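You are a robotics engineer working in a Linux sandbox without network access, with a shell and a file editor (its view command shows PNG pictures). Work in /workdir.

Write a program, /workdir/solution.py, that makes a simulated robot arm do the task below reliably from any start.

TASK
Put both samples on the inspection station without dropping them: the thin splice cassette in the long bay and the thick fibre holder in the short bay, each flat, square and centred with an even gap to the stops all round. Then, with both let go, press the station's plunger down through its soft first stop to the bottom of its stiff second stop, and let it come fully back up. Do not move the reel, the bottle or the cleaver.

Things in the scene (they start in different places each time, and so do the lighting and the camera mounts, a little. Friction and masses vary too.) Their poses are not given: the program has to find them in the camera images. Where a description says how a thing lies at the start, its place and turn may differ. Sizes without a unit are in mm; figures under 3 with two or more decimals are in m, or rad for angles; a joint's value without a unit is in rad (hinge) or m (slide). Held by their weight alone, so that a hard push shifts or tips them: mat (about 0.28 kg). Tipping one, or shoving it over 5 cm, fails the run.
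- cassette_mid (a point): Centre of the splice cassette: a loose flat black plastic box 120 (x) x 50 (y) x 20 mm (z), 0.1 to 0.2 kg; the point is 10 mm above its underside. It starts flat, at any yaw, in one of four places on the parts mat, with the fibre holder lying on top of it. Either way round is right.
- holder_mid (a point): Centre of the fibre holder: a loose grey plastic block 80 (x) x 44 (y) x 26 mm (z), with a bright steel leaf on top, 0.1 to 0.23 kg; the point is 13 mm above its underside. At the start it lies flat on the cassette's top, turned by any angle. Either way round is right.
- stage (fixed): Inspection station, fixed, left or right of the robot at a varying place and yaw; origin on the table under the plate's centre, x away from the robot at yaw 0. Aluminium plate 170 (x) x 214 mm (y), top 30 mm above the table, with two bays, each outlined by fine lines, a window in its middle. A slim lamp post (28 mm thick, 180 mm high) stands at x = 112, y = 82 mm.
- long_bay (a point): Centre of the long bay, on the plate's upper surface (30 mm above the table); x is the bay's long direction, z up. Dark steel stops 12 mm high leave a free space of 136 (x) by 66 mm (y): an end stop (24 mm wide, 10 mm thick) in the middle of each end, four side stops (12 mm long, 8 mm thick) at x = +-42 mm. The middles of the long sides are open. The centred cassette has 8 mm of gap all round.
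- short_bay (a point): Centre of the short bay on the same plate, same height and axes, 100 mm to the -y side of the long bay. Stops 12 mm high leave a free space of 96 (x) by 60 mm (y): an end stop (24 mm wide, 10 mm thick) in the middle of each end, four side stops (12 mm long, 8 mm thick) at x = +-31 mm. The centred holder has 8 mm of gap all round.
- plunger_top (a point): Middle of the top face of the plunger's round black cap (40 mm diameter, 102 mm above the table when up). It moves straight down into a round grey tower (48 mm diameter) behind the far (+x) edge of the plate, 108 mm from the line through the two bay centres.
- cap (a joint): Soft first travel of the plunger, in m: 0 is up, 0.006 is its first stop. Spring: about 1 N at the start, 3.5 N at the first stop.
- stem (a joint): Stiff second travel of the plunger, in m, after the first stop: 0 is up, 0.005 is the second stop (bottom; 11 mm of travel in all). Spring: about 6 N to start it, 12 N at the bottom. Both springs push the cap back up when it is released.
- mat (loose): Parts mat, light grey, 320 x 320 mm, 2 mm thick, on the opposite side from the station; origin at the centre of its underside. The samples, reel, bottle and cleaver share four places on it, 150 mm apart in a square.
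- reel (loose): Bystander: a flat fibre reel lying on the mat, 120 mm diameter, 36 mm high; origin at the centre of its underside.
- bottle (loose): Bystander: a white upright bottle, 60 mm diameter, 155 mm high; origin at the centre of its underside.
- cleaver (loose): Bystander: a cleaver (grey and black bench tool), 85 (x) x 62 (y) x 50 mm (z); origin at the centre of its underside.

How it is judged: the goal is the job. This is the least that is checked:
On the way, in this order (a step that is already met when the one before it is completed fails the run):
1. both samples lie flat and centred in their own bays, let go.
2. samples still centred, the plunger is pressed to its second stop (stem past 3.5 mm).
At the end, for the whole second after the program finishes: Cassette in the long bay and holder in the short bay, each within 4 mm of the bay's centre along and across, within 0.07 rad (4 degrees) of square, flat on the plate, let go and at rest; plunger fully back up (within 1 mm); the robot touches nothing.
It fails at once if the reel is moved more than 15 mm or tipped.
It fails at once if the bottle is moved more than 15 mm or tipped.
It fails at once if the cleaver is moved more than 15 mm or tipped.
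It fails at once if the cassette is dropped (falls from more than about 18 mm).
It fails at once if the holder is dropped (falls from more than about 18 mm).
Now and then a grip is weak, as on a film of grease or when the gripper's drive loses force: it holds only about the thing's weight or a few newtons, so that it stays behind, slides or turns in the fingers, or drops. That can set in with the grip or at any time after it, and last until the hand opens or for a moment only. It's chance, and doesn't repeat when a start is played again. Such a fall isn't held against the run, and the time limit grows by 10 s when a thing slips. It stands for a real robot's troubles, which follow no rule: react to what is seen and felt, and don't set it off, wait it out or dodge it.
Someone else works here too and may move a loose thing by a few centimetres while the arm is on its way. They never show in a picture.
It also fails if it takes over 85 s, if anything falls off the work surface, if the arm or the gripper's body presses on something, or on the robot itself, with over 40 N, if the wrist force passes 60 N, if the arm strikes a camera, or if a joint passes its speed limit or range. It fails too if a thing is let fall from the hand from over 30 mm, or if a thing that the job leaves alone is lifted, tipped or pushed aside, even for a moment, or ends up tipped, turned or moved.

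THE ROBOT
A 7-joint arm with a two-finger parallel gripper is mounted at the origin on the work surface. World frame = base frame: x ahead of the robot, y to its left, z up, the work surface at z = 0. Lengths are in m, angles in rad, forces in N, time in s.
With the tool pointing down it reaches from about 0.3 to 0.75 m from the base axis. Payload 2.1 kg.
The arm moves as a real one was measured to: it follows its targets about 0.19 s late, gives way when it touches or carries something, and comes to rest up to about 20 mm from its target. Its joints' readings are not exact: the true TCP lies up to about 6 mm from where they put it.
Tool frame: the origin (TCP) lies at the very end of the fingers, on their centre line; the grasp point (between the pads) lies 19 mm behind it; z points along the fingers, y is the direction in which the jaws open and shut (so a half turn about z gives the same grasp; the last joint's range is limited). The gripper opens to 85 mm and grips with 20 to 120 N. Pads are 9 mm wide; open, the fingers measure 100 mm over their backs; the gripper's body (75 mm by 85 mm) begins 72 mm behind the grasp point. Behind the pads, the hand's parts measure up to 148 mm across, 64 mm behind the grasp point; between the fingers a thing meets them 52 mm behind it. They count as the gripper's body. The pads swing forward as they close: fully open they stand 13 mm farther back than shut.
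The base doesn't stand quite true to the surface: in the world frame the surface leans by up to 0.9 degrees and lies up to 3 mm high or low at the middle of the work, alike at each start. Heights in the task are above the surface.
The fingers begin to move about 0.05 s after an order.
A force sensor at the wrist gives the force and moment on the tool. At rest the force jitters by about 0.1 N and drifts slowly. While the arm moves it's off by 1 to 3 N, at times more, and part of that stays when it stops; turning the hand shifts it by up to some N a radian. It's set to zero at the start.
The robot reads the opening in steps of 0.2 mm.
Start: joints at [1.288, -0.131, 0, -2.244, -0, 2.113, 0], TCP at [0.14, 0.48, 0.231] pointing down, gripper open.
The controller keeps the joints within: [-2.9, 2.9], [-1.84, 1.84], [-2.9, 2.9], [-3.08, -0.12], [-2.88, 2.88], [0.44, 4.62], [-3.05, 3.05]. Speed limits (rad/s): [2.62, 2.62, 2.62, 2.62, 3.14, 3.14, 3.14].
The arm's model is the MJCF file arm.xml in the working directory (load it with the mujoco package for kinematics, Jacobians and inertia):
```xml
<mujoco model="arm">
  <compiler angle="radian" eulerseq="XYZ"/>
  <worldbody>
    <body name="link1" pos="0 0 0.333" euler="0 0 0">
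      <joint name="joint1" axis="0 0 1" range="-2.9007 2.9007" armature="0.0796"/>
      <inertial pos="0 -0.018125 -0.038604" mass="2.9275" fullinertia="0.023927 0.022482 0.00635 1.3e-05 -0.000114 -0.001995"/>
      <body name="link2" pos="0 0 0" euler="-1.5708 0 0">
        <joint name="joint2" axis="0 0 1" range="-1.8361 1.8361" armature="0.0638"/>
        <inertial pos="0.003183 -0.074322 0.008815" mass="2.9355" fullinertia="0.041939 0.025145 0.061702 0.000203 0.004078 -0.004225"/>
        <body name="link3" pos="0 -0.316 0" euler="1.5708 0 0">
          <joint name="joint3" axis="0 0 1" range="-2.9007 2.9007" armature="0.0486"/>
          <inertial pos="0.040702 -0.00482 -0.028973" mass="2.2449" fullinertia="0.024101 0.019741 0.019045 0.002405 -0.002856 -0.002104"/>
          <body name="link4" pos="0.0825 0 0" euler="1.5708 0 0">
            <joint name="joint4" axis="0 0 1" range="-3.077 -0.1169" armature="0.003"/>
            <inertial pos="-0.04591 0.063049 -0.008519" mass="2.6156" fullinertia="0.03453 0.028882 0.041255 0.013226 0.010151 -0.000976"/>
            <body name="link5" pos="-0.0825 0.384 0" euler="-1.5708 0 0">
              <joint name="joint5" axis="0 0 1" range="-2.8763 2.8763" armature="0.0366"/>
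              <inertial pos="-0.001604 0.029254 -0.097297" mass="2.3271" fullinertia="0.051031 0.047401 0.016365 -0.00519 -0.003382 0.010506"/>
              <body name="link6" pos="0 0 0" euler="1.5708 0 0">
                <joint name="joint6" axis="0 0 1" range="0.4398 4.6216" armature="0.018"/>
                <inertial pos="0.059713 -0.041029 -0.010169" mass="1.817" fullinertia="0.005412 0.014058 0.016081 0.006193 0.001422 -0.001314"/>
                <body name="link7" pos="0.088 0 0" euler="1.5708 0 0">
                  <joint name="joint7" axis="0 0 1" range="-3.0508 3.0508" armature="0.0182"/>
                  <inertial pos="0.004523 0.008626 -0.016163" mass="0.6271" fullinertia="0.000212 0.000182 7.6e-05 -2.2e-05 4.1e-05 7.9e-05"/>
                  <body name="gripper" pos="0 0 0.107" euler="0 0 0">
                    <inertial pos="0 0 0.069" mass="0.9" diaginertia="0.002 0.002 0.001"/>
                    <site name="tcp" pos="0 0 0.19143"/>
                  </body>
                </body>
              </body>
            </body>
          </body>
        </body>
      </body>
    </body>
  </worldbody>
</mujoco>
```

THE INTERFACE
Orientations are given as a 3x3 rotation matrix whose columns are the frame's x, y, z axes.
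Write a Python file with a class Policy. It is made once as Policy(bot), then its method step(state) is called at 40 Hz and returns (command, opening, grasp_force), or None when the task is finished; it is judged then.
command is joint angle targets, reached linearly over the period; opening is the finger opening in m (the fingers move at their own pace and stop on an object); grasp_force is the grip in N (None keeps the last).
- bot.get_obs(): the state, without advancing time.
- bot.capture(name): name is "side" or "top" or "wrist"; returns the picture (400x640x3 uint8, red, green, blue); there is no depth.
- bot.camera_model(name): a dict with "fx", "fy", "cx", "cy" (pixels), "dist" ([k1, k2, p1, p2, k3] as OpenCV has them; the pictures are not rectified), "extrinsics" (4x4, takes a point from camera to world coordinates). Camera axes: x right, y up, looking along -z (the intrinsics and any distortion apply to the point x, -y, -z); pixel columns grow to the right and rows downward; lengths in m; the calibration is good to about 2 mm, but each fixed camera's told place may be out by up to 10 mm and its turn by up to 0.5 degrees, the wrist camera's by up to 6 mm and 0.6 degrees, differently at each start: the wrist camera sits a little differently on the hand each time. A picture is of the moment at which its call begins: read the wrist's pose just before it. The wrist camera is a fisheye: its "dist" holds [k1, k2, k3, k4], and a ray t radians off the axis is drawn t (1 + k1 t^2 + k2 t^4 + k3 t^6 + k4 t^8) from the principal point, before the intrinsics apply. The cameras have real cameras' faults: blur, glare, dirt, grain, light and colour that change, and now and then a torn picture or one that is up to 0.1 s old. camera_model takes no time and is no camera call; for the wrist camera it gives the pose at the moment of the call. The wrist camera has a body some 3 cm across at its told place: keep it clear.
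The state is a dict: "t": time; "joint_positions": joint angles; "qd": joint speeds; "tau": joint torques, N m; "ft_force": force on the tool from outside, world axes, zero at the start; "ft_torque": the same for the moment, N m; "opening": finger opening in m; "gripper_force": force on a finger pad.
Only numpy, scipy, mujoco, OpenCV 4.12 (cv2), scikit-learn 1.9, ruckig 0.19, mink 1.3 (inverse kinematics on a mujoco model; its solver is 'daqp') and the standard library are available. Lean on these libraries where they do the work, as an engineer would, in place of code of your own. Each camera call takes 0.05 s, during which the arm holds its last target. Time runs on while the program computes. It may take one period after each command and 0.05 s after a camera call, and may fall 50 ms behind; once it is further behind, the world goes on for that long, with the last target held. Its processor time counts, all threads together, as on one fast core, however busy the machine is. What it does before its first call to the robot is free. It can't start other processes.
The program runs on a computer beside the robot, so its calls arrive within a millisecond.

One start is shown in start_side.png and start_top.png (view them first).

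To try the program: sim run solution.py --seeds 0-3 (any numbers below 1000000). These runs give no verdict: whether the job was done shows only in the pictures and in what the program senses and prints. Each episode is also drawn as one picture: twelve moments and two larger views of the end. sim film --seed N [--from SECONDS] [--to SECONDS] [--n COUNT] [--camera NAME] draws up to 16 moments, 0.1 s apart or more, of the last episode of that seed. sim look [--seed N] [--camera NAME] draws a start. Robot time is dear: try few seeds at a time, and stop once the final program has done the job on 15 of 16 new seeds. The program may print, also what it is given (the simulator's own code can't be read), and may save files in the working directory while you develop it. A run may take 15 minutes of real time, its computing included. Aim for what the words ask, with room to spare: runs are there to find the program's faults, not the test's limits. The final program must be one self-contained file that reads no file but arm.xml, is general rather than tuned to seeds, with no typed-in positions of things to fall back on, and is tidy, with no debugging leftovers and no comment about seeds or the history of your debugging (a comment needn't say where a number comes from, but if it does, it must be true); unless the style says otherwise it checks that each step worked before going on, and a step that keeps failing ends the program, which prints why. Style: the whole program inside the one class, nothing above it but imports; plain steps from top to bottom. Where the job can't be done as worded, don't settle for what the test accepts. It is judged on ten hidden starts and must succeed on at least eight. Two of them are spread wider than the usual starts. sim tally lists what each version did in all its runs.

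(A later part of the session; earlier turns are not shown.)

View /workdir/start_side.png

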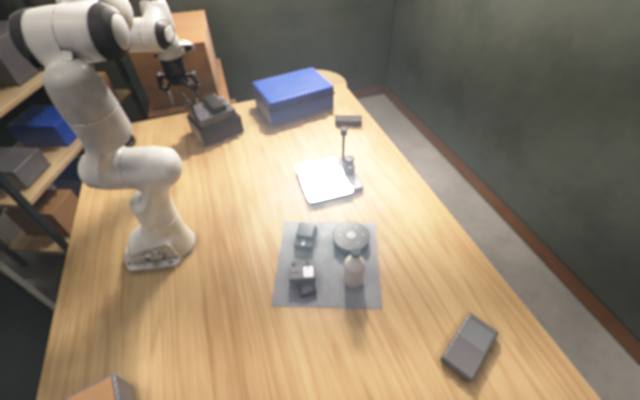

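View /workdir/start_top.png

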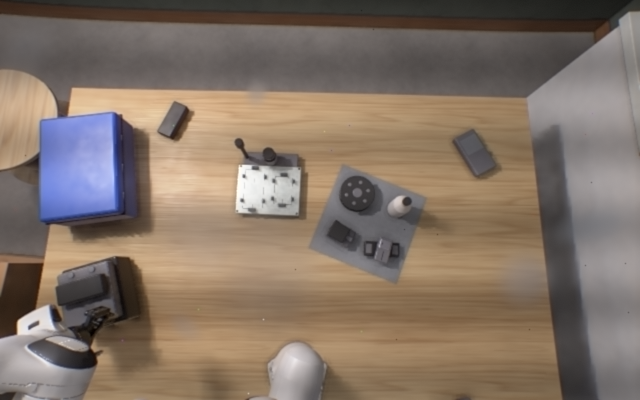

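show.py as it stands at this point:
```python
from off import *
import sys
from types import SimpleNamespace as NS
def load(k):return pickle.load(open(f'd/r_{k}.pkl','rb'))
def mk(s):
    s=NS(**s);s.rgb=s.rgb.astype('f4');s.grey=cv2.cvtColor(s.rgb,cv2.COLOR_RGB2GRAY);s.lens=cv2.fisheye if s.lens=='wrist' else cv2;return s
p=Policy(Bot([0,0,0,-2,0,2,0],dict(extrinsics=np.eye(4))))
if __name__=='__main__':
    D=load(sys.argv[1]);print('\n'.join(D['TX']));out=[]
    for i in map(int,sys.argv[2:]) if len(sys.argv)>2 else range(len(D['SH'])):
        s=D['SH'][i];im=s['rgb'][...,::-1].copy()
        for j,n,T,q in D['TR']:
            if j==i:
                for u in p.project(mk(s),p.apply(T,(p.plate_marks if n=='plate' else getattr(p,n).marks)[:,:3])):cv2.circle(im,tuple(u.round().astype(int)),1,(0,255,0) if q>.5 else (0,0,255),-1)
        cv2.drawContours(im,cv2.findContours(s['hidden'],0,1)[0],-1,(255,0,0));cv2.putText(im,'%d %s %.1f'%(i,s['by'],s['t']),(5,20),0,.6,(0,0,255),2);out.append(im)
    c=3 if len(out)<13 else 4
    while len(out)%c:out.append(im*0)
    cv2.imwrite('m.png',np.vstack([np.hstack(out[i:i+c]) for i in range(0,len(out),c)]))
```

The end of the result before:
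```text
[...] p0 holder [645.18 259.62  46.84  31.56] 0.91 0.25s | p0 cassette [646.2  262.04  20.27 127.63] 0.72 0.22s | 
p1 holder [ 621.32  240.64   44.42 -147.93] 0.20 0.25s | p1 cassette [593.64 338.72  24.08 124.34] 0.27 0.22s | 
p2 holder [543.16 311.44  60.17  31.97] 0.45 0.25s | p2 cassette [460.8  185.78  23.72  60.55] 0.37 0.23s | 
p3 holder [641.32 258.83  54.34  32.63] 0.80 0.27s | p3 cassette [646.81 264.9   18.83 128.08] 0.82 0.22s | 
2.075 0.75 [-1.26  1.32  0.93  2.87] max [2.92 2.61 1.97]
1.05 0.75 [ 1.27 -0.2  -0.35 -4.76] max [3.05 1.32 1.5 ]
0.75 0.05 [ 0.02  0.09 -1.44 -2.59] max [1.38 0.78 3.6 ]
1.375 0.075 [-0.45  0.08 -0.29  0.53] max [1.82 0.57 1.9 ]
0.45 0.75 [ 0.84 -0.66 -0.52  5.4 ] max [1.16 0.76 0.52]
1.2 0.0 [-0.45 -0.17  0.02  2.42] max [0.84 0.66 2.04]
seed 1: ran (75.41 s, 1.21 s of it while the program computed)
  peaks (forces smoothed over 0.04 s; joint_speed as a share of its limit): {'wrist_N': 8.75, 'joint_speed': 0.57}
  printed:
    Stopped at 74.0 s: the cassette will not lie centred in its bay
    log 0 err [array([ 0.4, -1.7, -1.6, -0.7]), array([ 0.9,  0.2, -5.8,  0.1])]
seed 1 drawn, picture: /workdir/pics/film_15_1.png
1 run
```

```bash
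cd /workdir; python show.py 0 4 5 6 7 8 9 10 11 12 13 14 15
```

View /workdir/m.png

View /workdir/pics/film_15_1.png

```text
2.8 #1 calibrate_over_station track plate [ 563.2 -145.    31.5   23.2] tilt [-0.3  0.3] q 0.83
4.0 #2 calibrate_over_station track plate [ 563.1 -138.1   31.    23.3] tilt [-0.6 -0.1] q 0.80
6.0 #3 calibrate_over_station track plate [ 557.7 -146.3   31.4   23.3] tilt [-0.6  0.5] q 0.80
8.2 #4 find search holder [638.8 265.5  54.2  31.6] tilt [1.9 1.4] q 0.92
10.3 #5 pick search holder [638.5 265.1  55.   32.2] tilt [4.4 2.7] q 0.82
12.7 #6 pick track holder [638.4 265.1  54.5  32.2] tilt [2.6 3.3] q 0.76
18.7 #7 place track holder [ 579.8 -185.7   80.2   23.6] tilt [1.8 1.5] q 0.81
18.7 #7 place track plate [ 557.9 -140.1   31.4   23. ] tilt [-0.4 -0.2] q 0.72
21.5 #8 place track holder [ 577.8 -187.    56.8   22.9] tilt [2.1 1.9] q 0.77
21.5 #8 place track plate [ 557.9 -140.    31.3   23. ] tilt [-0.4 -0.2] q 0.67
21.5    seated holder True [ 0.1 -1.1 -0.5 -0.2]
25.2 #9 find search cassette [642.1 269.3  19.6 127.3] tilt [3.6 2.6] q 0.93
27.9 #10 pick search cassette [640.5 267.   21.8 127.3] tilt [-0.5  0.8] q 0.90
30.3 #11 pick track cassette [640.4 266.8  22.  127.2] tilt [-1.1  1.4] q 0.71
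36.2 #12 place track cassette [ 537.6  -94.3   78.5 -157.4] tilt [-0.2  0.3] q 0.69
36.2 #12 place track plate [ 558.6 -139.5   30.7   23. ] tilt [-0.5 -0.1] q 0.68
38.9 #13 place track cassette [ 540.1  -93.2   48.1 -156.8] tilt [-1.  1.] q 0.54
38.9 #13 place search cassette [540.  -93.4  48.3  23. ] tilt [-0.8  0.5] q 0.59
38.9 #13 place track plate [ 558.5 -139.3   31.2   23.1] tilt [-0.4 -0.3] q 0.62
38.9    seated cassette True [ 1.2 -0.5 -3.  -0. ]
41.3 #14 inspect track plate [ 557.9 -139.8   30.9   23. ] tilt [-0.3 -0.5] q 0.80
41.3 #14 inspect track holder [ 578.1 -187.4   55.9   22.1] tilt [2.1 1.9] q 0.76
41.3    seated holder True [ 0.2 -1.5 -0.7 -0.9]
41.3 #14 inspect track cassette [538.5 -92.8  45.   23.2] tilt [-0.8  0.5] q 0.81
41.3    seated cassette False [ 0.6  0.9 -6.1  0.1]
41.5 #15 inspect track plate [ 558.  -139.8   30.8   23. ] tilt [-0.3 -0.5] q 0.81
41.5 #15 inspect track holder [ 578.3 -187.4   55.4   22.3] tilt [2.1 1.9] q 0.78
41.5    seated holder True [ 0.3 -1.6 -1.1 -0.7]
41.5 #15 inspect track cassette [538.5 -92.7  44.9  23.2] tilt [-0.8  0.5] q 0.82
41.5    seated cassette False [ 0.6  1.  -6.3  0.1]
41.6 #16 inspect track plate [ 558.  -139.8   30.8   23. ] tilt [-0.3 -0.6] q 0.81
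41.6 #16 inspect track holder [ 578.3 -187.4   55.2   22.3] tilt [2.1 1.9] q 0.78
41.6    seated holder True [ 0.3 -1.5 -1.3 -0.8]
41.6 #16 inspect track cassette [538.5 -92.7  44.8  23.2] tilt [-0.8  0.5] q 0.81
41.6    seated cassette False [ 0.6  1.1 -6.4  0.1]
41.6 cap 0.4
43.3 #17 find search cassette [539.8 -93.8  45.6  23.2] tilt [0.1 0.1] q 0.89
45.4 #18 pick search cassette [539.3 -93.6  48.3  23.4] tilt [0.1 0.3] q 0.79
47.9 #19 pick track cassette [539.4 -93.5  49.2  23.3] tilt [-1.3  2.9] q 0.67
50.5 #20 place track cassette [537.3 -95.2  74.1  23.1] tilt [-0.9  1.7] q 0.72
50.5 #20 place track plate [ 558.7 -139.5   30.6   23. ] tilt [-0.4 -0.3] q 0.70
53.6 #21 place track cassette [540.7 -93.2  47.9  23.2] tilt [-1.4  2.4] q 0.59
53.6 #21 place search cassette [540.7 -93.2  48.1  23.2] tilt [-1.4  2.5] q 0.58
53.6 #21 place track plate [ 558.5 -139.4   31.3   23. ] tilt [-0.4 -0.3] q 0.67
53.6    seated cassette False [ 1.8 -0.5 -3.4  0.2]
56.9 #22 place track cassette [539.9 -93.7  48.1  22.9] tilt [-1.4  2.7] q 0.59
56.9 #22 place search cassette [540.  -93.7  48.   22.9] tilt [-1.3  2.1] q 0.58
56.9 #22 place track plate [ 558.5 -139.4   31.2   23. ] tilt [-0.3 -0.3] q 0.67
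56.9    seated cassette True [ 1.  -0.7 -3.4 -0.2]
59.3 #23 inspect track plate [ 557.9 -139.8   30.9   23. ] tilt [-0.3 -0.5] q 0.81
59.3 #23 inspect track holder [ 578.3 -187.5   54.9   22.3] tilt [2.1 1.9] q 0.79
59.3    seated holder True [ 0.3 -1.7 -1.7 -0.7]
59.3 #23 inspect track cassette [538.6 -93.5  45.7  22.9] tilt [-1.2  2.1] q 0.83
59.3    seated cassette False [ 0.4  0.3 -5.4 -0.1]
59.5 #24 inspect track plate [ 558.  -139.8   30.8   23. ] tilt [-0.3 -0.5] q 0.83
59.5 #24 inspect track holder [ 578.4 -187.4   54.6   22.1] tilt [2.1 1.9] q 0.82
59.5    seated holder True [ 0.4 -1.7 -1.8 -0.9]
59.5 #24 inspect track cassette [538.7 -93.4  45.5  22.9] tilt [-1.2  2.1] q 0.83
59.5    seated cassette False [ 0.5  0.3 -5.6 -0.2]
59.6 #25 inspect track plate [ 558.  -139.8   30.8   23. ] tilt [-0.3 -0.6] q 0.83
59.6 #25 inspect track holder [ 578.4 -187.4   54.5   22.1] tilt [2.  1.9] q 0.80
59.6    seated holder True [ 0.4 -1.7 -1.9 -0.9]
59.6 #25 inspect track cassette [538.7 -93.4  45.4  22.9] tilt [-1.2  2.1] q 0.82
59.6    seated cassette False [ 0.5  0.3 -5.8 -0.1]
59.6 cap 0.5
61.3 #26 find search cassette [539.9 -94.2  46.   22.9] tilt [0.3 0.2] q 0.86
63.3 #27 pick search cassette [539.6 -94.1  48.4  23. ] tilt [0.1 0.6] q 0.80
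65.8 #28 pick track cassette [539.7 -94.   49.   22.8] tilt [-1.1  2.4] q 0.69
68.4 #29 place track cassette [538.1 -94.7  74.4  23.1] tilt [-1.2  2.2] q 0.70
68.4 #29 place track plate [ 558.7 -139.5   30.6   23. ] tilt [-0.4 -0.2] q 0.67
71.3 #30 place track cassette [540.3 -93.9  48.3  23.1] tilt [-1.8  3.1] q 0.63
71.3 #30 place track plate [ 558.5 -139.3   31.2   23.1] tilt [-0.3 -0.3] q 0.64
71.3    seated cassette True [ 1.3 -1.  -3.1  0.1]
73.6 #31 inspect track plate [ 558.  -139.8   30.9   23. ] tilt [-0.3 -0.4] q 0.80
73.6 #31 inspect track holder [ 578.5 -187.4   54.6   22.3] tilt [2.  1.9] q 0.83
73.6    seated holder True [ 0.4 -1.7 -2.  -0.7]
73.6 #31 inspect track cassette [539.1 -93.5  45.5  23.1] tilt [-1.8  3.1] q 0.83
73.6    seated cassette False [ 0.8  0.1 -5.6  0.1]
73.8 #32 inspect track plate [ 558.  -139.8   30.8   23. ] tilt [-0.3 -0.5] q 0.81
73.8 #32 inspect track holder [ 578.4 -187.4   54.7   22.3] tilt [2.  1.9] q 0.82
73.8    seated holder True [ 0.4 -1.7 -1.7 -0.7]
73.8 #32 inspect track cassette [539.1 -93.4  45.3  23.1] tilt [-1.8  3.1] q 0.83
73.8    seated cassette False [ 0.9  0.2 -5.7  0.1]
74.0 #33 inspect track plate [ 558.  -139.8   30.7   23. ] tilt [-0.3 -0.5] q 0.80
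74.0 #33 inspect track holder [ 578.4 -187.4   54.8   22.3] tilt [2.  1.9] q 0.79
74.0    seated holder True [ 0.4 -1.7 -1.6 -0.7]
74.0 #33 inspect track cassette [539.1 -93.4  45.2  23.2] tilt [-1.8  3.1] q 0.83
74.0    seated cassette False [ 0.9  0.2 -5.8  0.1]
74.0 cap 0.6
```

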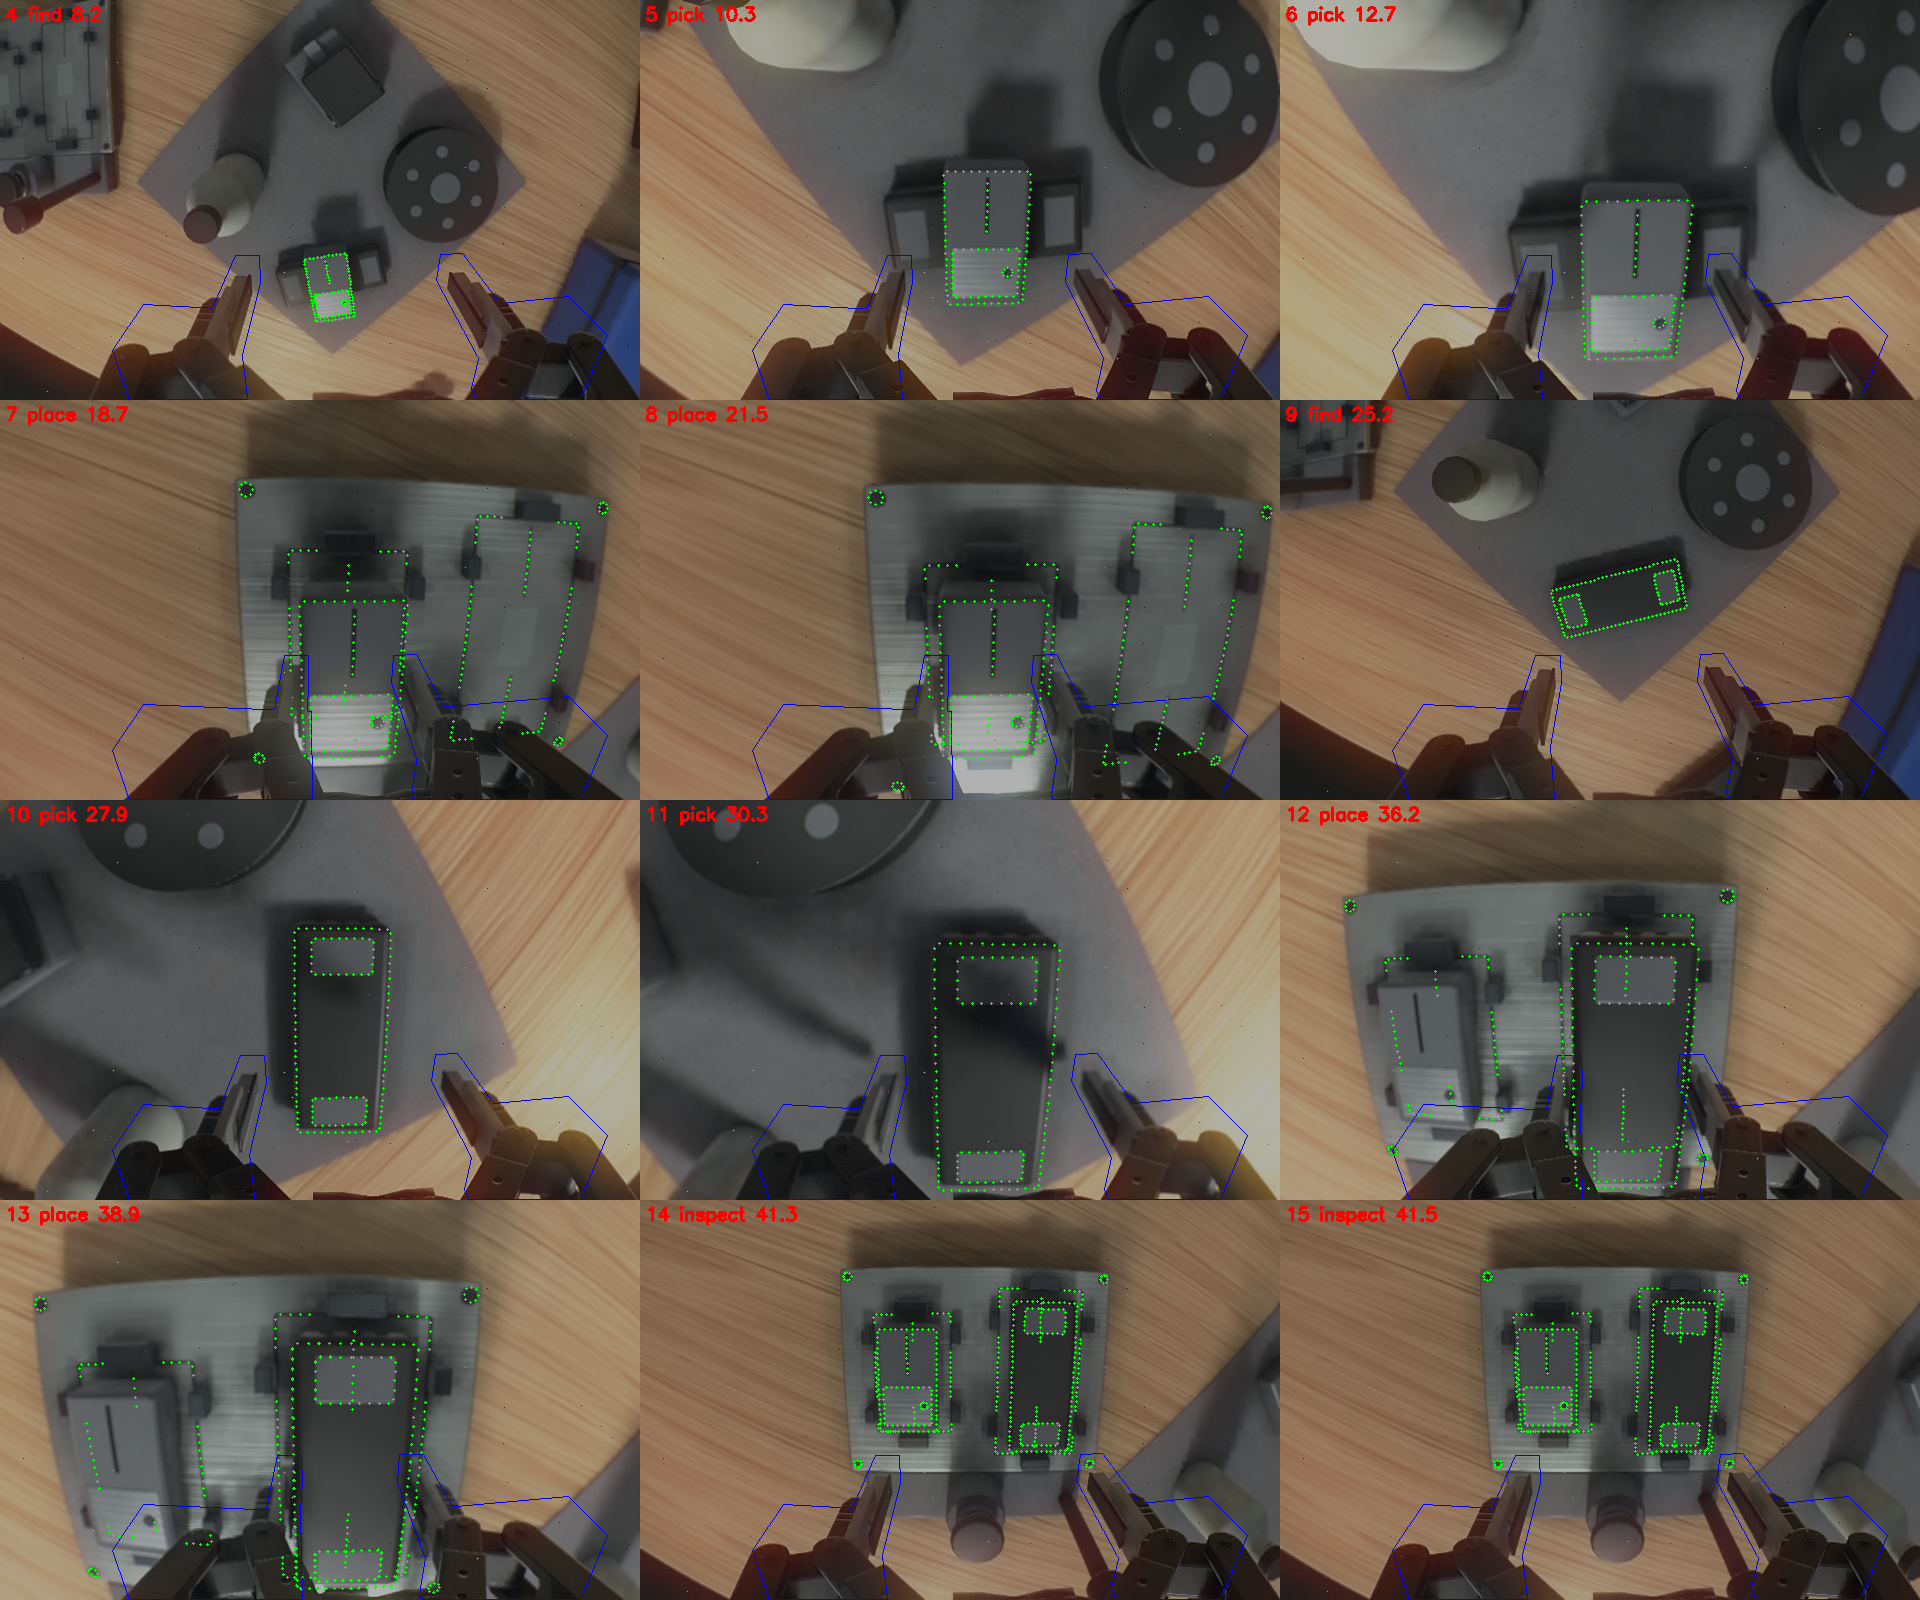

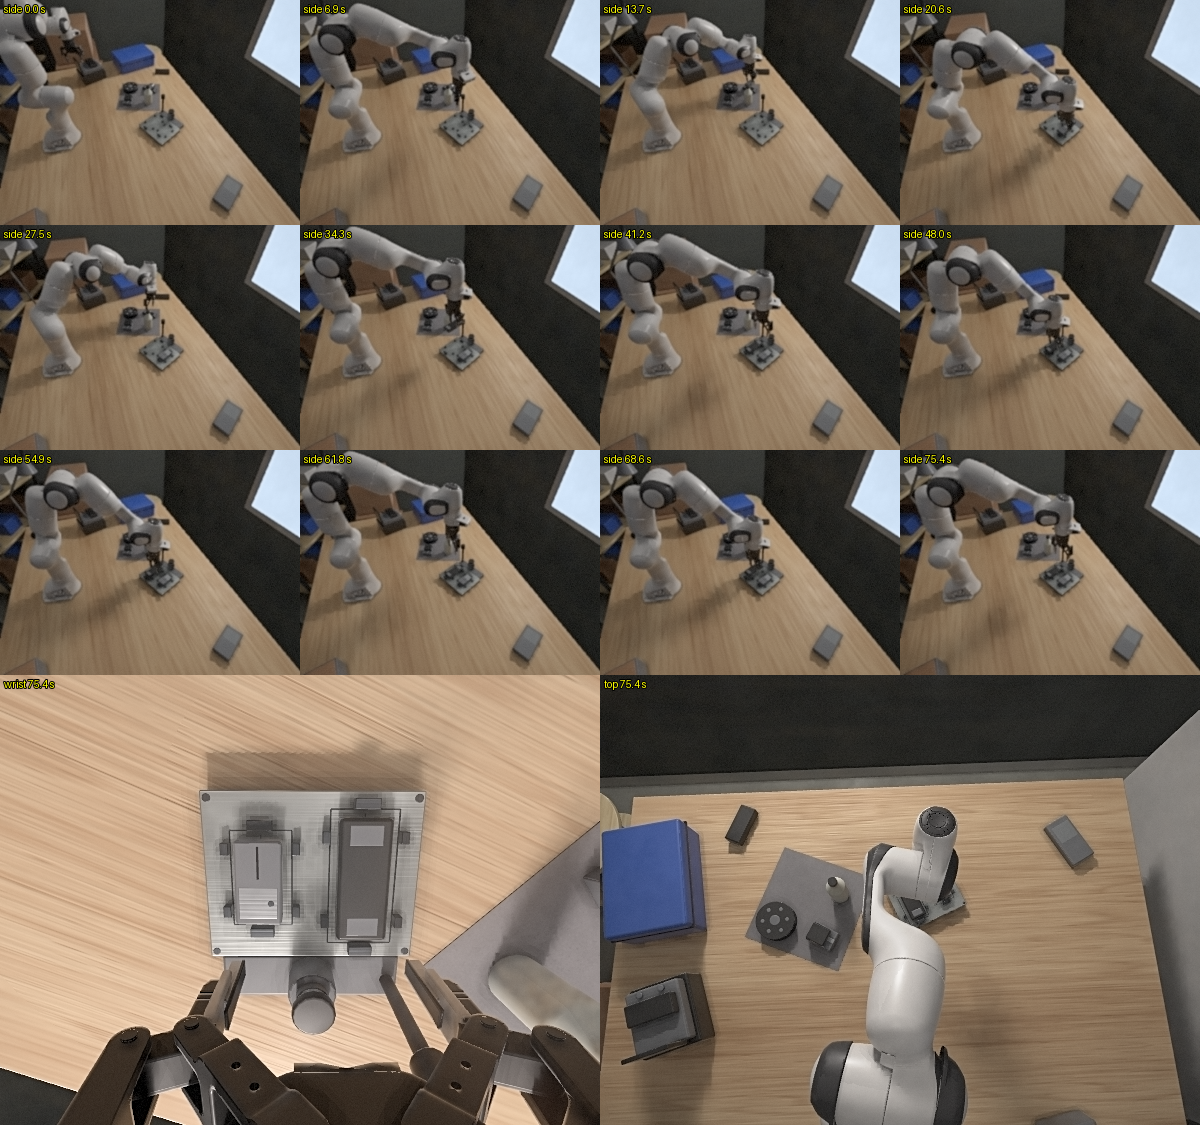

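```bash
cd /workdir; cat > t10.py <<'E'
from show import *
from scipy.optimize import least_squares
D=load(0);out=[]
for i,n in((8,'holder'),(14,'holder'),(23,'holder'),(13,'cassette'),(14,'cassette'),(23,'cassette')):
    sh=mk(D['SH'][i]);s=getattr(p,n);p.plate=[t[2] for t in D['TR'] if t[0]==i and t[1]=='plate'][0];T=[t[2] for t in D['TR'] if t[0]==i and t[1]==n][-1]
    B=p.bay(s);e=p.xyz_yaw(np.linalg.inv(B)@T);x=[e[0],e[1],e[3]];P=lambda x:B@p.pose([x[0],x[1],0,0,0,x[2]])
    for r in(5,4):
        seen=p.measure(sh,s.marks,P(x),r);x=least_squares(lambda x:p.misfit(sh,s.marks,P(x),seen),x,x_scale=.01).x
    T=P(x);pts=np.array([least_squares(lambda y:p.project(sh,p.apply(T,[[*y,0]]))[0]-u,m[:2]).x for u,m in zip(seen.pixels,s.marks)])*1e3
    G={}
    for m,y,w in zip(s.marks,pts,seen.weight):
        if w<.3*m[6]:continue
        if n=='holder' and m[5]==0:G.setdefault('dot',[]).append([*y,np.hypot(*(y-[18.4,12]))]);continue
        a=int(abs(m[4])>.5);G.setdefault('xy'[a]+'%.1f'%(m[a]*1e3),[]).append([y[a]])
    print(i,n,x*[1e3,1e3,57],*[f'{k}:{(np.mean if k=="dot" else np.median)(v,0)}' for k,v in G.items()])
    X,Y=np.meshgrid(np.arange(-.075,.075,.0002),np.arange(.04,-.04,-.0002))
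    uv=p.project(sh,p.apply(T,np.c_[X.ravel(),Y.ravel(),X.ravel()*0])).reshape(*X.shape,2).astype('f4')
    o=cv2.normalize(np.sqrt(cv2.remap(sh.rgb,uv,None,cv2.INTER_CUBIC).clip(15)),None,0,255,cv2.NORM_MINMAX);o[::50,::5]=o[::5,25::50]=(255,0,0);out.append(o[...,::-1])
cv2.imwrite('m.png',np.hstack([np.vstack(out[:3]),np.vstack(out[3:])]))
E
python t10.py; cat > lg.py <<'E'
from show import *
np.set_printoptions(precision=1)
D=load(sys.argv[1]);a,b,k=map(float,sys.argv[2:5])
for l in [l for l in D['L'] if a<=l['t']<=b][::int(k)]:
    print('%.2f'%l['t'],l['where'][-22:],'z %.1f'%(l['hand'][2,3]*1e3),'e',(p.xyz_yaw(l['hand'])-p.xyz_yaw(p.fk(l['ref'])))*1e3,'F',l['ft_force'],'o %.1f g %.0f'%(l['opening']*1e3,l['gripper_force']),'p%.0f'%l['push'])
E
python lg.py 0 9.5 22.5 4
```

View /workdir/m.png

```text
8 holder [-0.34 -1.15 -0.28] y0.0:[0.08] dot:[18.46 12.03  3.03] x3.9:[3.87] y-18.0:[-17.95] x34.5:[33.68] y18.0:[17.66] x-39.3:[-38.29] y-21.4:[-21.83] x39.3:[37.93] y21.4:[21.22]
14 holder [-0.39 -1.56 -0.39] y0.0:[0.4] dot:[18.33 12.14  2.75] x3.9:[3.36] y-18.0:[-17.58] x34.5:[33.92] y18.0:[18.04] x-39.3:[-38.19] y-21.4:[-22.79] x39.3:[39.33] y21.4:[21.07]
23 holder [-0.46 -1.54 -0.32] y0.0:[0.34] dot:[18.35 12.03  2.73] x3.9:[3.53] y-18.0:[-17.64] x34.5:[33.74] y18.0:[17.88] x-39.3:[-38.36] y-21.4:[-22.73] x39.3:[39.31] y21.4:[21.01]
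13 cassette [ 0.13 -0.66  0.18] x-54.3:[-54.19] y15.6:[15.27] x-35.7:[-35.48] y-15.6:[-15.14] x35.7:[34.79] x54.3:[52.27] x-59.5:[-58.17] y-24.5:[-24.02] x59.5:[57.99] y24.5:[23.65]
14 cassette [-0.67 -0.55  0.34] x-54.3:[-53.57] y15.6:[15.5] x-35.7:[-35.15] y-15.6:[-14.69] x35.7:[34.81] x54.3:[53.12] x-59.5:[-59.95] y-24.5:[-25.77] x59.5:[60.06] y24.5:[23.62]
23 cassette [-0.72 -1.13  0.  ] x-54.3:[-53.53] y15.6:[15.58] x-35.7:[-35.08] y-15.6:[-14.74] x35.7:[34.92] x54.3:[53.05] x-59.5:[-59.92] y-24.5:[-26.] x59.5:[61.2] y24.5:[23.64]
9.52 nsfer/pick/travel/move z 189.3 e [-1.4  0.3  2.7  2.6] F [-3.7 -0.6  2.2] o 74.0 g 0 p0
9.62 nsfer/pick/travel/move z 156.1 e [-1.6 -0.1  0.9  2.2] F [-4.  -0.8  1.4] o 74.0 g 0 p0
9.72 nsfer/pick/travel/move z 120.9 e [-1.5 -0.4 -2.3  1.8] F [-2.8 -1.1 -0.5] o 74.0 g 0 p0
9.82 nsfer/pick/travel/move z 94.0 e [-0.9 -0.4 -4.6  1.5] F [-1.8 -1.  -1.5] o 74.0 g 0 p0
9.92 nsfer/pick/travel/move z 83.6 e [-0.3 -0.2 -3.7  1.4] F [-3.2 -0.6 -2.2] o 74.0 g 0 p0
10.02 /pick/snap/snap/settle z 84.7 e [ 0.2  0.  -0.5  1.4] F [-3.1 -0.5 -0.2] o 74.0 g 0 p0
10.12 /pick/snap/snap/settle z 85.9 e [0.6 0.2 0.7 1.4] F [-2.8 -0.9  0.5] o 74.0 g 0 p0
10.37 transfer/pick/move z 85.9 e [0.6 0.2 0.7 1.4] F [-2.8 -0.9  0.3] o 74.0 g 0 p0
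10.47 transfer/pick/move z 85.9 e [0.6 0.2 0.7 1.4] F [-2.7 -0.8  0.4] o 74.0 g 0 p0
10.57 transfer/pick/move z 85.9 e [0.6 0.2 0.7 1.3] F [-2.8 -0.7  0.1] o 74.0 g 0 p0
10.67 transfer/pick/move z 85.8 e [0.6 0.1 0.6 0.8] F [-2.8 -0.7  0.3] o 74.0 g 0 p0
10.77 transfer/pick/move z 85.3 e [ 0.4 -0.   0.3 -0.2] F [-2.8 -0.8  0. ] o 74.0 g 0 p0
10.87 transfer/pick/move z 84.3 e [ 0.4 -0.2 -0.2 -1.3] F [-3.  -0.6  0.2] o 74.0 g 0 p0
10.97 transfer/pick/move z 83.3 e [-0.1 -0.4 -0.4 -2.4] F [-2.8 -0.6  0.3] o 74.0 g 0 p0
11.07 transfer/pick/move z 82.6 e [-0.5 -0.5  0.1 -3.2] F [-3.  -0.5  0.3] o 74.0 g 0 p0
11.17 transfer/pick/move z 81.6 e [-0.2 -0.4  0.7 -3. ] F [-2.8 -0.9  0.3] o 74.0 g 0 p0
11.27 transfer/pick/move z 79.6 e [ 0.5 -0.1  0.8 -2.4] F [-2.7 -0.9  0.1] o 74.0 g 0 p0
11.37 transfer/pick/move z 76.7 e [ 0.5 -0.1  0.2 -1.9] F [-2.4 -0.5  0.6] o 74.0 g 0 p0
11.47 transfer/pick/move z 73.3 e [-0.2 -0.4 -0.4 -1.5] F [-2.4 -1.  -0.3] o 74.0 g 0 p0
11.57 transfer/pick/move z 70.3 e [-0.6 -0.6 -0.4 -1.7] F [-3.1 -0.9 -0.2] o 74.0 g 0 p0
11.67 transfer/pick/move z 67.5 e [ 0.1 -0.3  0.2 -2.3] F [-3.4 -1.4 -0.1] o 74.0 g 0 p0
11.77 transfer/pick/move z 64.0 e [ 0.6 -0.1  0.5 -2.3] F [-2.7 -0.6  0.4] o 74.0 g 0 p0
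11.87 transfer/pick/move z 59.6 e [ 0.1 -0.3  0.3 -2.3] F [-3.4 -0.9  0.6] o 74.0 g 0 p0
11.97 transfer/pick/move z 54.8 e [-0.2 -0.4  0.  -2.5] F [-2.4 -1.5  0.3] o 74.0 g 0 p0
12.07 transfer/pick/move z 49.7 e [ 0.2 -0.1 -0.2 -2.6] F [-2.7 -0.7 -0.1] o 74.0 g 0 p0
12.17 transfer/pick/move z 44.5 e [ 0.3 -0.  -0.3 -2.7] F [-2.9 -0.3 -0.5] o 74.0 g 0 p0
12.27 transfer/pick/move z 40.2 e [-0.1 -0.2 -0.2 -2.8] F [-3.  -0.4 -0.5] o 74.0 g 0 p0
12.37 transfer/pick/move z 37.7 e [ 0.3  0.   0.2 -2.7] F [-3.1 -1.  -0.2] o 74.0 g 0 p0
12.47 transfer/pick/move z 36.8 e [ 0.7  0.2  0.6 -2.7] F [-3.1 -0.7  0.4] o 74.0 g 0 p0
12.72 transfer/pick/set_jaws z 36.7 e [ 0.7  0.3  0.8 -2.7] F [-3.3 -0.7  0.7] o 74.0 g 0 p0
12.82 transfer/pick/set_jaws z 36.7 e [ 0.7  0.3  0.8 -2.7] F [-3.  -0.6  0.4] o 68.1 g 0 p0
12.92 transfer/pick/set_jaws z 36.7 e [ 0.7  0.3  0.8 -2.7] F [-3.2 -0.6  0.6] o 53.0 g 0 p0
13.02 transfer/pick/set_jaws z 37.7 e [ 1.1  0.4  1.7 -2. ] F [-2.7 -1.   0.9] o 40.3 g 73 p0
13.12 transfer/carry/move z 37.6 e [ 0.9  0.3  1.6 -2. ] F [-3.1 -0.8 -0.4] o 40.3 g 73 p-2
13.22 transfer/carry/move z 37.5 e [ 0.9  0.3  1.6 -2. ] F [-2.9 -0.9  0.8] o 40.3 g 73 p-2
13.32 transfer/carry/move z 37.6 e [ 1.   0.3  0.9 -2. ] F [-3.1 -0.7 -0.9] o 40.3 g 73 p-2
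13.42 transfer/carry/move z 38.9 e [ 1.   0.3 -1.6 -2. ] F [-3.2 -1.1 -2.1] o 40.3 g 73 p-2
13.52 transfer/carry/move z 44.9 e [ 0.6  0.1 -3.8 -2.1] F [-2.9 -0.8 -2.6] o 40.3 g 73 p-2
13.62 transfer/carry/move z 57.3 e [ 0.4  0.  -3.7 -2.2] F [-3.6 -1.3 -2.4] o 40.3 g 73 p-2
13.72 transfer/carry/move z 74.2 e [ 0.6  0.2 -1.5 -2.1] F [-3.6 -1.1 -2.2] o 40.3 g 73 p-2
13.82 transfer/carry/move z 91.5 e [ 0.8  0.3  0.9 -2.1] F [-1.9 -2.  -2.3] o 40.3 g 73 p-2
13.92 transfer/carry/move z 107.4 e [ 0.5  0.2  1.7 -2.1] F [-3.4 -0.9 -0.8] o 40.3 g 73 p-2
14.02 transfer/carry/move z 121.4 e [ 0.2  0.1  0.8 -2.1] F [-2.9 -1.6 -1.9] o 40.3 g 73 p-2
14.12 transfer/carry/move z 134.7 e [ 0.4  0.2 -1.  -2. ] F [-2.5 -0.9 -1.8] o 40.3 g 73 p-2
14.22 transfer/carry/move z 148.5 e [ 0.5  0.2 -2.1 -1.6] F [-3.1 -1.3 -1.1] o 40.3 g 73 p-2
14.32 transfer/carry/move z 163.7 e [ 0.2  0.  -1.9 -1.4] F [-3.1 -0.4 -1.4] o 40.3 g 73 p-2
14.42 transfer/carry/move z 180.0 e [-0.2 -0.1 -0.6 -1.4] F [-3.4 -0.8 -2.1] o 40.3 g 73 p-2
14.52 transfer/carry/move z 196.3 e [-0.4 -0.1  1.  -1.3] F [-3.7  0.1 -1. ] o 40.3 g 73 p-2
14.62 transfer/carry/move z 209.5 e [-0.3 -0.   1.9 -1. ] F [-3.  -0.2 -0.4] o 40.3 g 73 p-2
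14.72 transfer/carry/move z 217.0 e [ 0.6  0.3  1.4 -0.9] F [-3.  -0.9 -0.1] o 40.3 g 73 p-2
14.82 transfer/carry/move z 218.8 e [ 0.8  0.3 -0.4 -1. ] F [-2.8 -0.9 -0.9] o 40.3 g 73 p-2
14.92 transfer/carry/move z 218.4 e [-0.4 -0.3 -1.6 -1. ] F [-3.3 -0.5 -1.3] o 40.3 g 73 p-2
15.02 transfer/carry/move z 218.6 e [-0.3 -0.1 -1.4  1.9] F [-3.1 -0.4 -1.3] o 40.3 g 73 p-2
15.12 transfer/carry/move z 219.7 e [ 0.3  0.1 -0.3  9. ] F [-3.3  0.5 -1.2] o 40.3 g 73 p-2
15.22 transfer/carry/move z 220.6 e [ 0.9 -0.2  0.6  3.9] F [-3.4  0.6 -2.2] o 40.3 g 73 p-2
15.32 transfer/carry/move z 221.0 e [0.9 0.3 1.  0.1] F [-2.7  1.4 -2.5] o 40.3 g 73 p-2
15.42 transfer/carry/move z 221.0 e [0.4 0.4 1.  2.4] F [-2.  -0.9  0.3] o 40.3 g 73 p-2
15.52 transfer/carry/move z 220.9 e [-0.2 -0.3  0.9  5.7] F [-3.5  0.5 -0.5] o 40.3 g 73 p-2
15.62 transfer/carry/move z 221.0 e [-0.7 -0.6  1.   1.4] F [-4.  -0.9 -1.3] o 40.3 g 73 p-2
15.72 transfer/carry/move z 220.9 e [-0.8 -0.   0.9 -0.5] F [-3.7  0.  -2. ] o 40.3 g 73 p-2
15.82 transfer/carry/move z 220.7 e [-0.2  0.6  0.7  4.3] F [-3.7 -0.5 -2.8] o 40.3 g 73 p-2
15.92 transfer/carry/move z 220.2 e [0.4 0.5 0.2 4.9] F [-2.2 -0.5 -1.6] o 40.3 g 73 p-2
16.02 transfer/carry/move z 219.8 e [ 0.   0.  -0.2 -0.7] F [-3.4 -0.8 -1.2] o 40.3 g 73 p-2
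16.12 transfer/carry/move z 220.0 e [-0.8 -0.4  0.   0.5] F [-4.4 -1.7 -2.5] o 40.3 g 73 p-2
16.22 transfer/carry/move z 220.7 e [-1.4 -0.5  0.7  4.3] F [-5.1 -0.7 -1.9] o 40.3 g 73 p-2
16.32 transfer/carry/move z 221.3 e [-0.3 -0.3  1.3  0.2] F [-2.3  0.2 -0.5] o 40.3 g 73 p-2
16.42 transfer/carry/move z 221.2 e [-0.2  0.2  1.2 -1.8] F [-3.9 -0.3 -1.3] o 40.3 g 73 p-2
16.52 transfer/carry/move z 220.7 e [-1.5  0.3  0.7  3. ] F [-5.  -0.9 -1.5] o 40.3 g 73 p-2
16.62 transfer/carry/move z 220.3 e [-2.1 -0.8  0.3  3.2] F [-3.  -2.1 -1.3] o 40.3 g 73 p-2
16.72 transfer/carry/move z 220.2 e [-1.6 -1.7  0.2 -2. ] F [-4.3 -2.  -1.3] o 40.3 g 73 p-2
16.82 transfer/carry/move z 220.2 e [-0.9 -0.9  0.2 -1.8] F [-4.1 -1.7 -1.6] o 40.3 g 73 p-2
16.92 transfer/carry/move z 220.0 e [-0.2  0.6  0.   4.1] F [-3.1 -0.5 -1.1] o 40.3 g 73 p-2
17.02 transfer/carry/move z 219.9 e [-0.1  0.8 -0.   4.8] F [-3.7 -0.6 -1.1] o 40.3 g 73 p-2
17.12 transfer/carry/move z 219.6 e [-0.2  0.9  0.4  4.8] F [-3.6 -0.5 -0.9] o 40.3 g 73 p-2
17.22 transfer/carry/move z 216.6 e [-0.6  1.   1.2  4.8] F [-3.7 -0.2 -0.8] o 40.3 g 73 p-2
17.32 transfer/carry/move z 208.6 e [0.  0.8 1.3 4.8] F [-3.  -1.1 -1.1] o 40.3 g 73 p-2
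17.42 transfer/carry/move z 195.2 e [-0.   0.8  0.2  4.8] F [-3.8 -1.1 -1.3] o 40.3 g 73 p-2
17.52 transfer/carry/move z 179.2 e [-0.7  1.  -1.2  4.8] F [-2.9 -0.3 -1.5] o 40.3 g 73 p-2
17.62 transfer/carry/move z 163.7 e [-1.1  1.  -1.6  4.6] F [-4.3 -0.2 -1.9] o 40.3 g 73 p-2
17.72 transfer/carry/move z 149.8 e [-0.7  0.7 -0.6  4.3] F [-2.9  0.5 -1.4] o 40.3 g 73 p-2
17.82 transfer/carry/move z 136.1 e [0.1 0.2 0.8 4. ] F [-3.3 -0.5 -1.9] o 40.3 g 73 p-2
17.92 transfer/carry/move z 121.4 e [0.3 0.  1.1 3.7] F [-2.9 -0.2 -1. ] o 40.3 g 73 p-2
18.02 transfer/carry/move z 105.7 e [-0.3  0.1  0.4  3.7] F [-3.7 -0.3 -1. ] o 40.3 g 73 p-2
18.12 transfer/carry/move z 90.1 e [-0.6  0.2 -0.5  3.7] F [-2.9 -0.8 -1.1] o 40.3 g 73 p-2
18.22 transfer/carry/move z 77.0 e [-0.4  0.2 -1.1  3.7] F [-3.3 -0.8 -1.3] o 40.3 g 73 p-2
18.32 transfer/carry/move z 68.9 e [ 0.2 -0.1 -0.9  3.5] F [-3.  -0.4 -2.3] o 40.3 g 73 p-2
18.42 transfer/carry/move z 66.0 e [ 0.5 -0.3  0.1  3.4] F [-3.8 -0.7 -1.6] o 40.3 g 73 p-2
18.52 ansfer/place/snap/snap z 65.8 e [ 0.5 -0.3  0.7  3.4] F [-4.  -0.5 -0.7] o 40.3 g 73 p-2
18.77 transfer/place/move z 65.8 e [ 0.5 -0.4  0.8  3.3] F [-3.6 -0.4 -0.9] o 40.3 g 73 p-2
18.87 transfer/place/move z 65.8 e [ 0.5 -0.4  0.9  3. ] F [-3.7 -0.8 -0.8] o 40.3 g 73 p-2
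18.97 transfer/place/move z 64.6 e [ 0.1 -0.3  0.9 -2. ] F [-3.6 -0.7 -0.8] o 40.3 g 73 p-2
19.07 transfer/place/move z 61.5 e [-0.1 -0.5  0.4 -5.4] F [-3.9 -1.1 -1.2] o 40.3 g 73 p-2
19.17 transfer/place/move z 57.0 e [-0.4 -1.  -0.4 -5. ] F [-4.2 -1.5 -1. ] o 40.3 g 73 p-2
19.27 transfer/place/move z 52.7 e [-0.8 -1.2 -0.9 -4.2] F [-3.3 -1.1 -1.8] o 40.3 g 73 p-2
19.37 transfer/place/move z 50.1 e [-1.1 -0.9 -0.6 -2.8] F [-3.4 -0.9 -1.7] o 40.3 g 73 p-2
19.47 transfer/place/move z 49.7 e [-0.2 -1.   0.4 -2.1] F [-3.8 -1.1 -1.3] o 40.3 g 73 p-2
19.57 transfer/place/settle z 49.9 e [ 0.5 -1.2  0.8 -2. ] F [-3.6 -1.  -1.2] o 40.3 g 73 p-2
19.67 transfer/place/settle z 49.9 e [ 0.5 -1.2  0.8 -2. ] F [-4.  -0.9 -1.3] o 40.3 g 73 p-2
19.77 transfer/place/settle z 49.9 e [ 0.5 -1.2  0.8 -2. ] F [-3.8 -0.9 -1.6] o 40.3 g 73 p-2
19.87 transfer/place/settle z 49.9 e [ 0.5 -1.2  0.8 -2. ] F [-3.7 -0.8 -1.4] o 40.3 g 73 p-2
19.97 transfer/place/settle z 49.9 e [ 0.5 -1.2  0.8 -2. ] F [-3.7 -0.6 -1.2] o 40.3 g 73 p-2
20.07 transfer/place/settle z 49.9 e [ 0.5 -1.2  0.8 -2. ] F [-4.  -0.9 -1.2] o 40.3 g 73 p-2
20.17 transfer/place/settle z 49.9 e [ 0.5 -1.2  0.8 -2. ] F [-3.9 -0.8 -1.5] o 40.3 g 73 p-2
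20.27 transfer/place/move z 49.9 e [ 0.4 -1.2  0.8 -2. ] F [-3.7 -0.7 -1.5] o 40.3 g 73 p-2
20.37 transfer/place/move z 49.9 e [ 0.4 -1.2  0.8 -2. ] F [-3.8 -1.  -1.4] o 40.3 g 73 p-2
20.47 transfer/place/move z 49.7 e [ 0.2 -1.1  0.7 -2. ] F [-3.7 -1.  -1.4] o 40.3 g 73 p-2
20.57 transfer/place/move z 48.8 e [-0.2 -1.   0.1 -2. ] F [-3.6 -1.1 -1.1] o 40.3 g 73 p-2
20.67 transfer/place/move z 46.9 e [-0.7 -0.7 -0.9 -1.8] F [-3.9 -1.  -1.1] o 40.3 g 73 p-2
20.77 transfer/place/move z 45.1 e [-0.6 -0.6 -1.5 -1.6] F [-3.9 -1.  -1.1] o 40.3 g 73 p-2
20.87 transfer/place/move z 44.0 e [-0.4 -0.5 -1.1 -1.2] F [-3.8 -1.2 -1.4] o 40.3 g 73 p-2
20.97 transfer/place/move z 43.5 e [-0.3 -0.4 -0.1 -1.1] F [-3.7 -0.8 -1.2] o 40.3 g 73 p-2
21.07 transfer/place/move z 42.9 e [ 0.1 -0.5  0.8 -1.1] F [-3.8 -0.9 -0.8] o 40.3 g 73 p-2
21.17 transfer/place/move z 42.2 e [ 0.5 -0.7  1.6 -1.1] F [-5.  -0.3  2.9] o 40.3 g 74 p-2
21.27 transfer/place/move z 42.2 e [ 0.7 -0.7  3.  -1. ] F [-4.2 -0.6  2.5] o 40.3 g 73 p-2
21.52 /place/let_go/set_jaws z 42.1 e [ 0.8 -0.7  0.5 -1. ] F [-5.1 -0.4  4.8] o 40.3 g 74 p0
21.62 /place/let_go/set_jaws z 41.8 e [ 0.5 -0.6  0.2 -1. ] F [-3.8 -0.8  0.2] o 50.0 g 0 p0
21.72 /place/let_go/set_jaws z 41.7 e [ 0.4 -0.6  0.1 -1. ] F [-3.7 -0.8  0.1] o 64.8 g 0 p0
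21.82 /place/let_go/set_jaws z 41.7 e [ 0.4 -0.6  0.1 -1. ] F [-3.5 -0.8  0.2] o 66.0 g 0 p0
21.92 sfer/place/let_go/move z 41.7 e [ 0.4 -0.6  0.1 -1. ] F [-3.7 -0.8  0.2] o 66.0 g 0 p0
22.02 sfer/place/let_go/move z 41.8 e [ 0.4 -0.6 -0.4 -1. ] F [-3.8 -0.8 -0.2] o 66.0 g 0 p0
22.12 sfer/place/let_go/move z 43.7 e [ 0.1 -0.5 -2.2 -1. ] F [-3.3 -0.3 -1.3] o 66.0 g 0 p0
22.22 sfer/place/let_go/move z 50.9 e [-0.2 -0.3 -3.5 -0.9] F [-3.  -0.5 -0.4] o 66.0 g 0 p0
22.32 sfer/place/let_go/move z 62.2 e [-0.4 -0.2 -2.8 -0.8] F [-3.2 -1.6 -0.1] o 66.0 g 0 p0
22.42 sfer/place/let_go/move z 73.8 e [-0.3 -0.1 -0.9 -0.7] F [-3.6 -1.2  0.2] o 66.0 g 0 p0
[ WARN:0@1.007] global loadsave.cpp:1063 imwrite_ Unsupported depth image for selected encoder is fallbacked to CV_8U.
```

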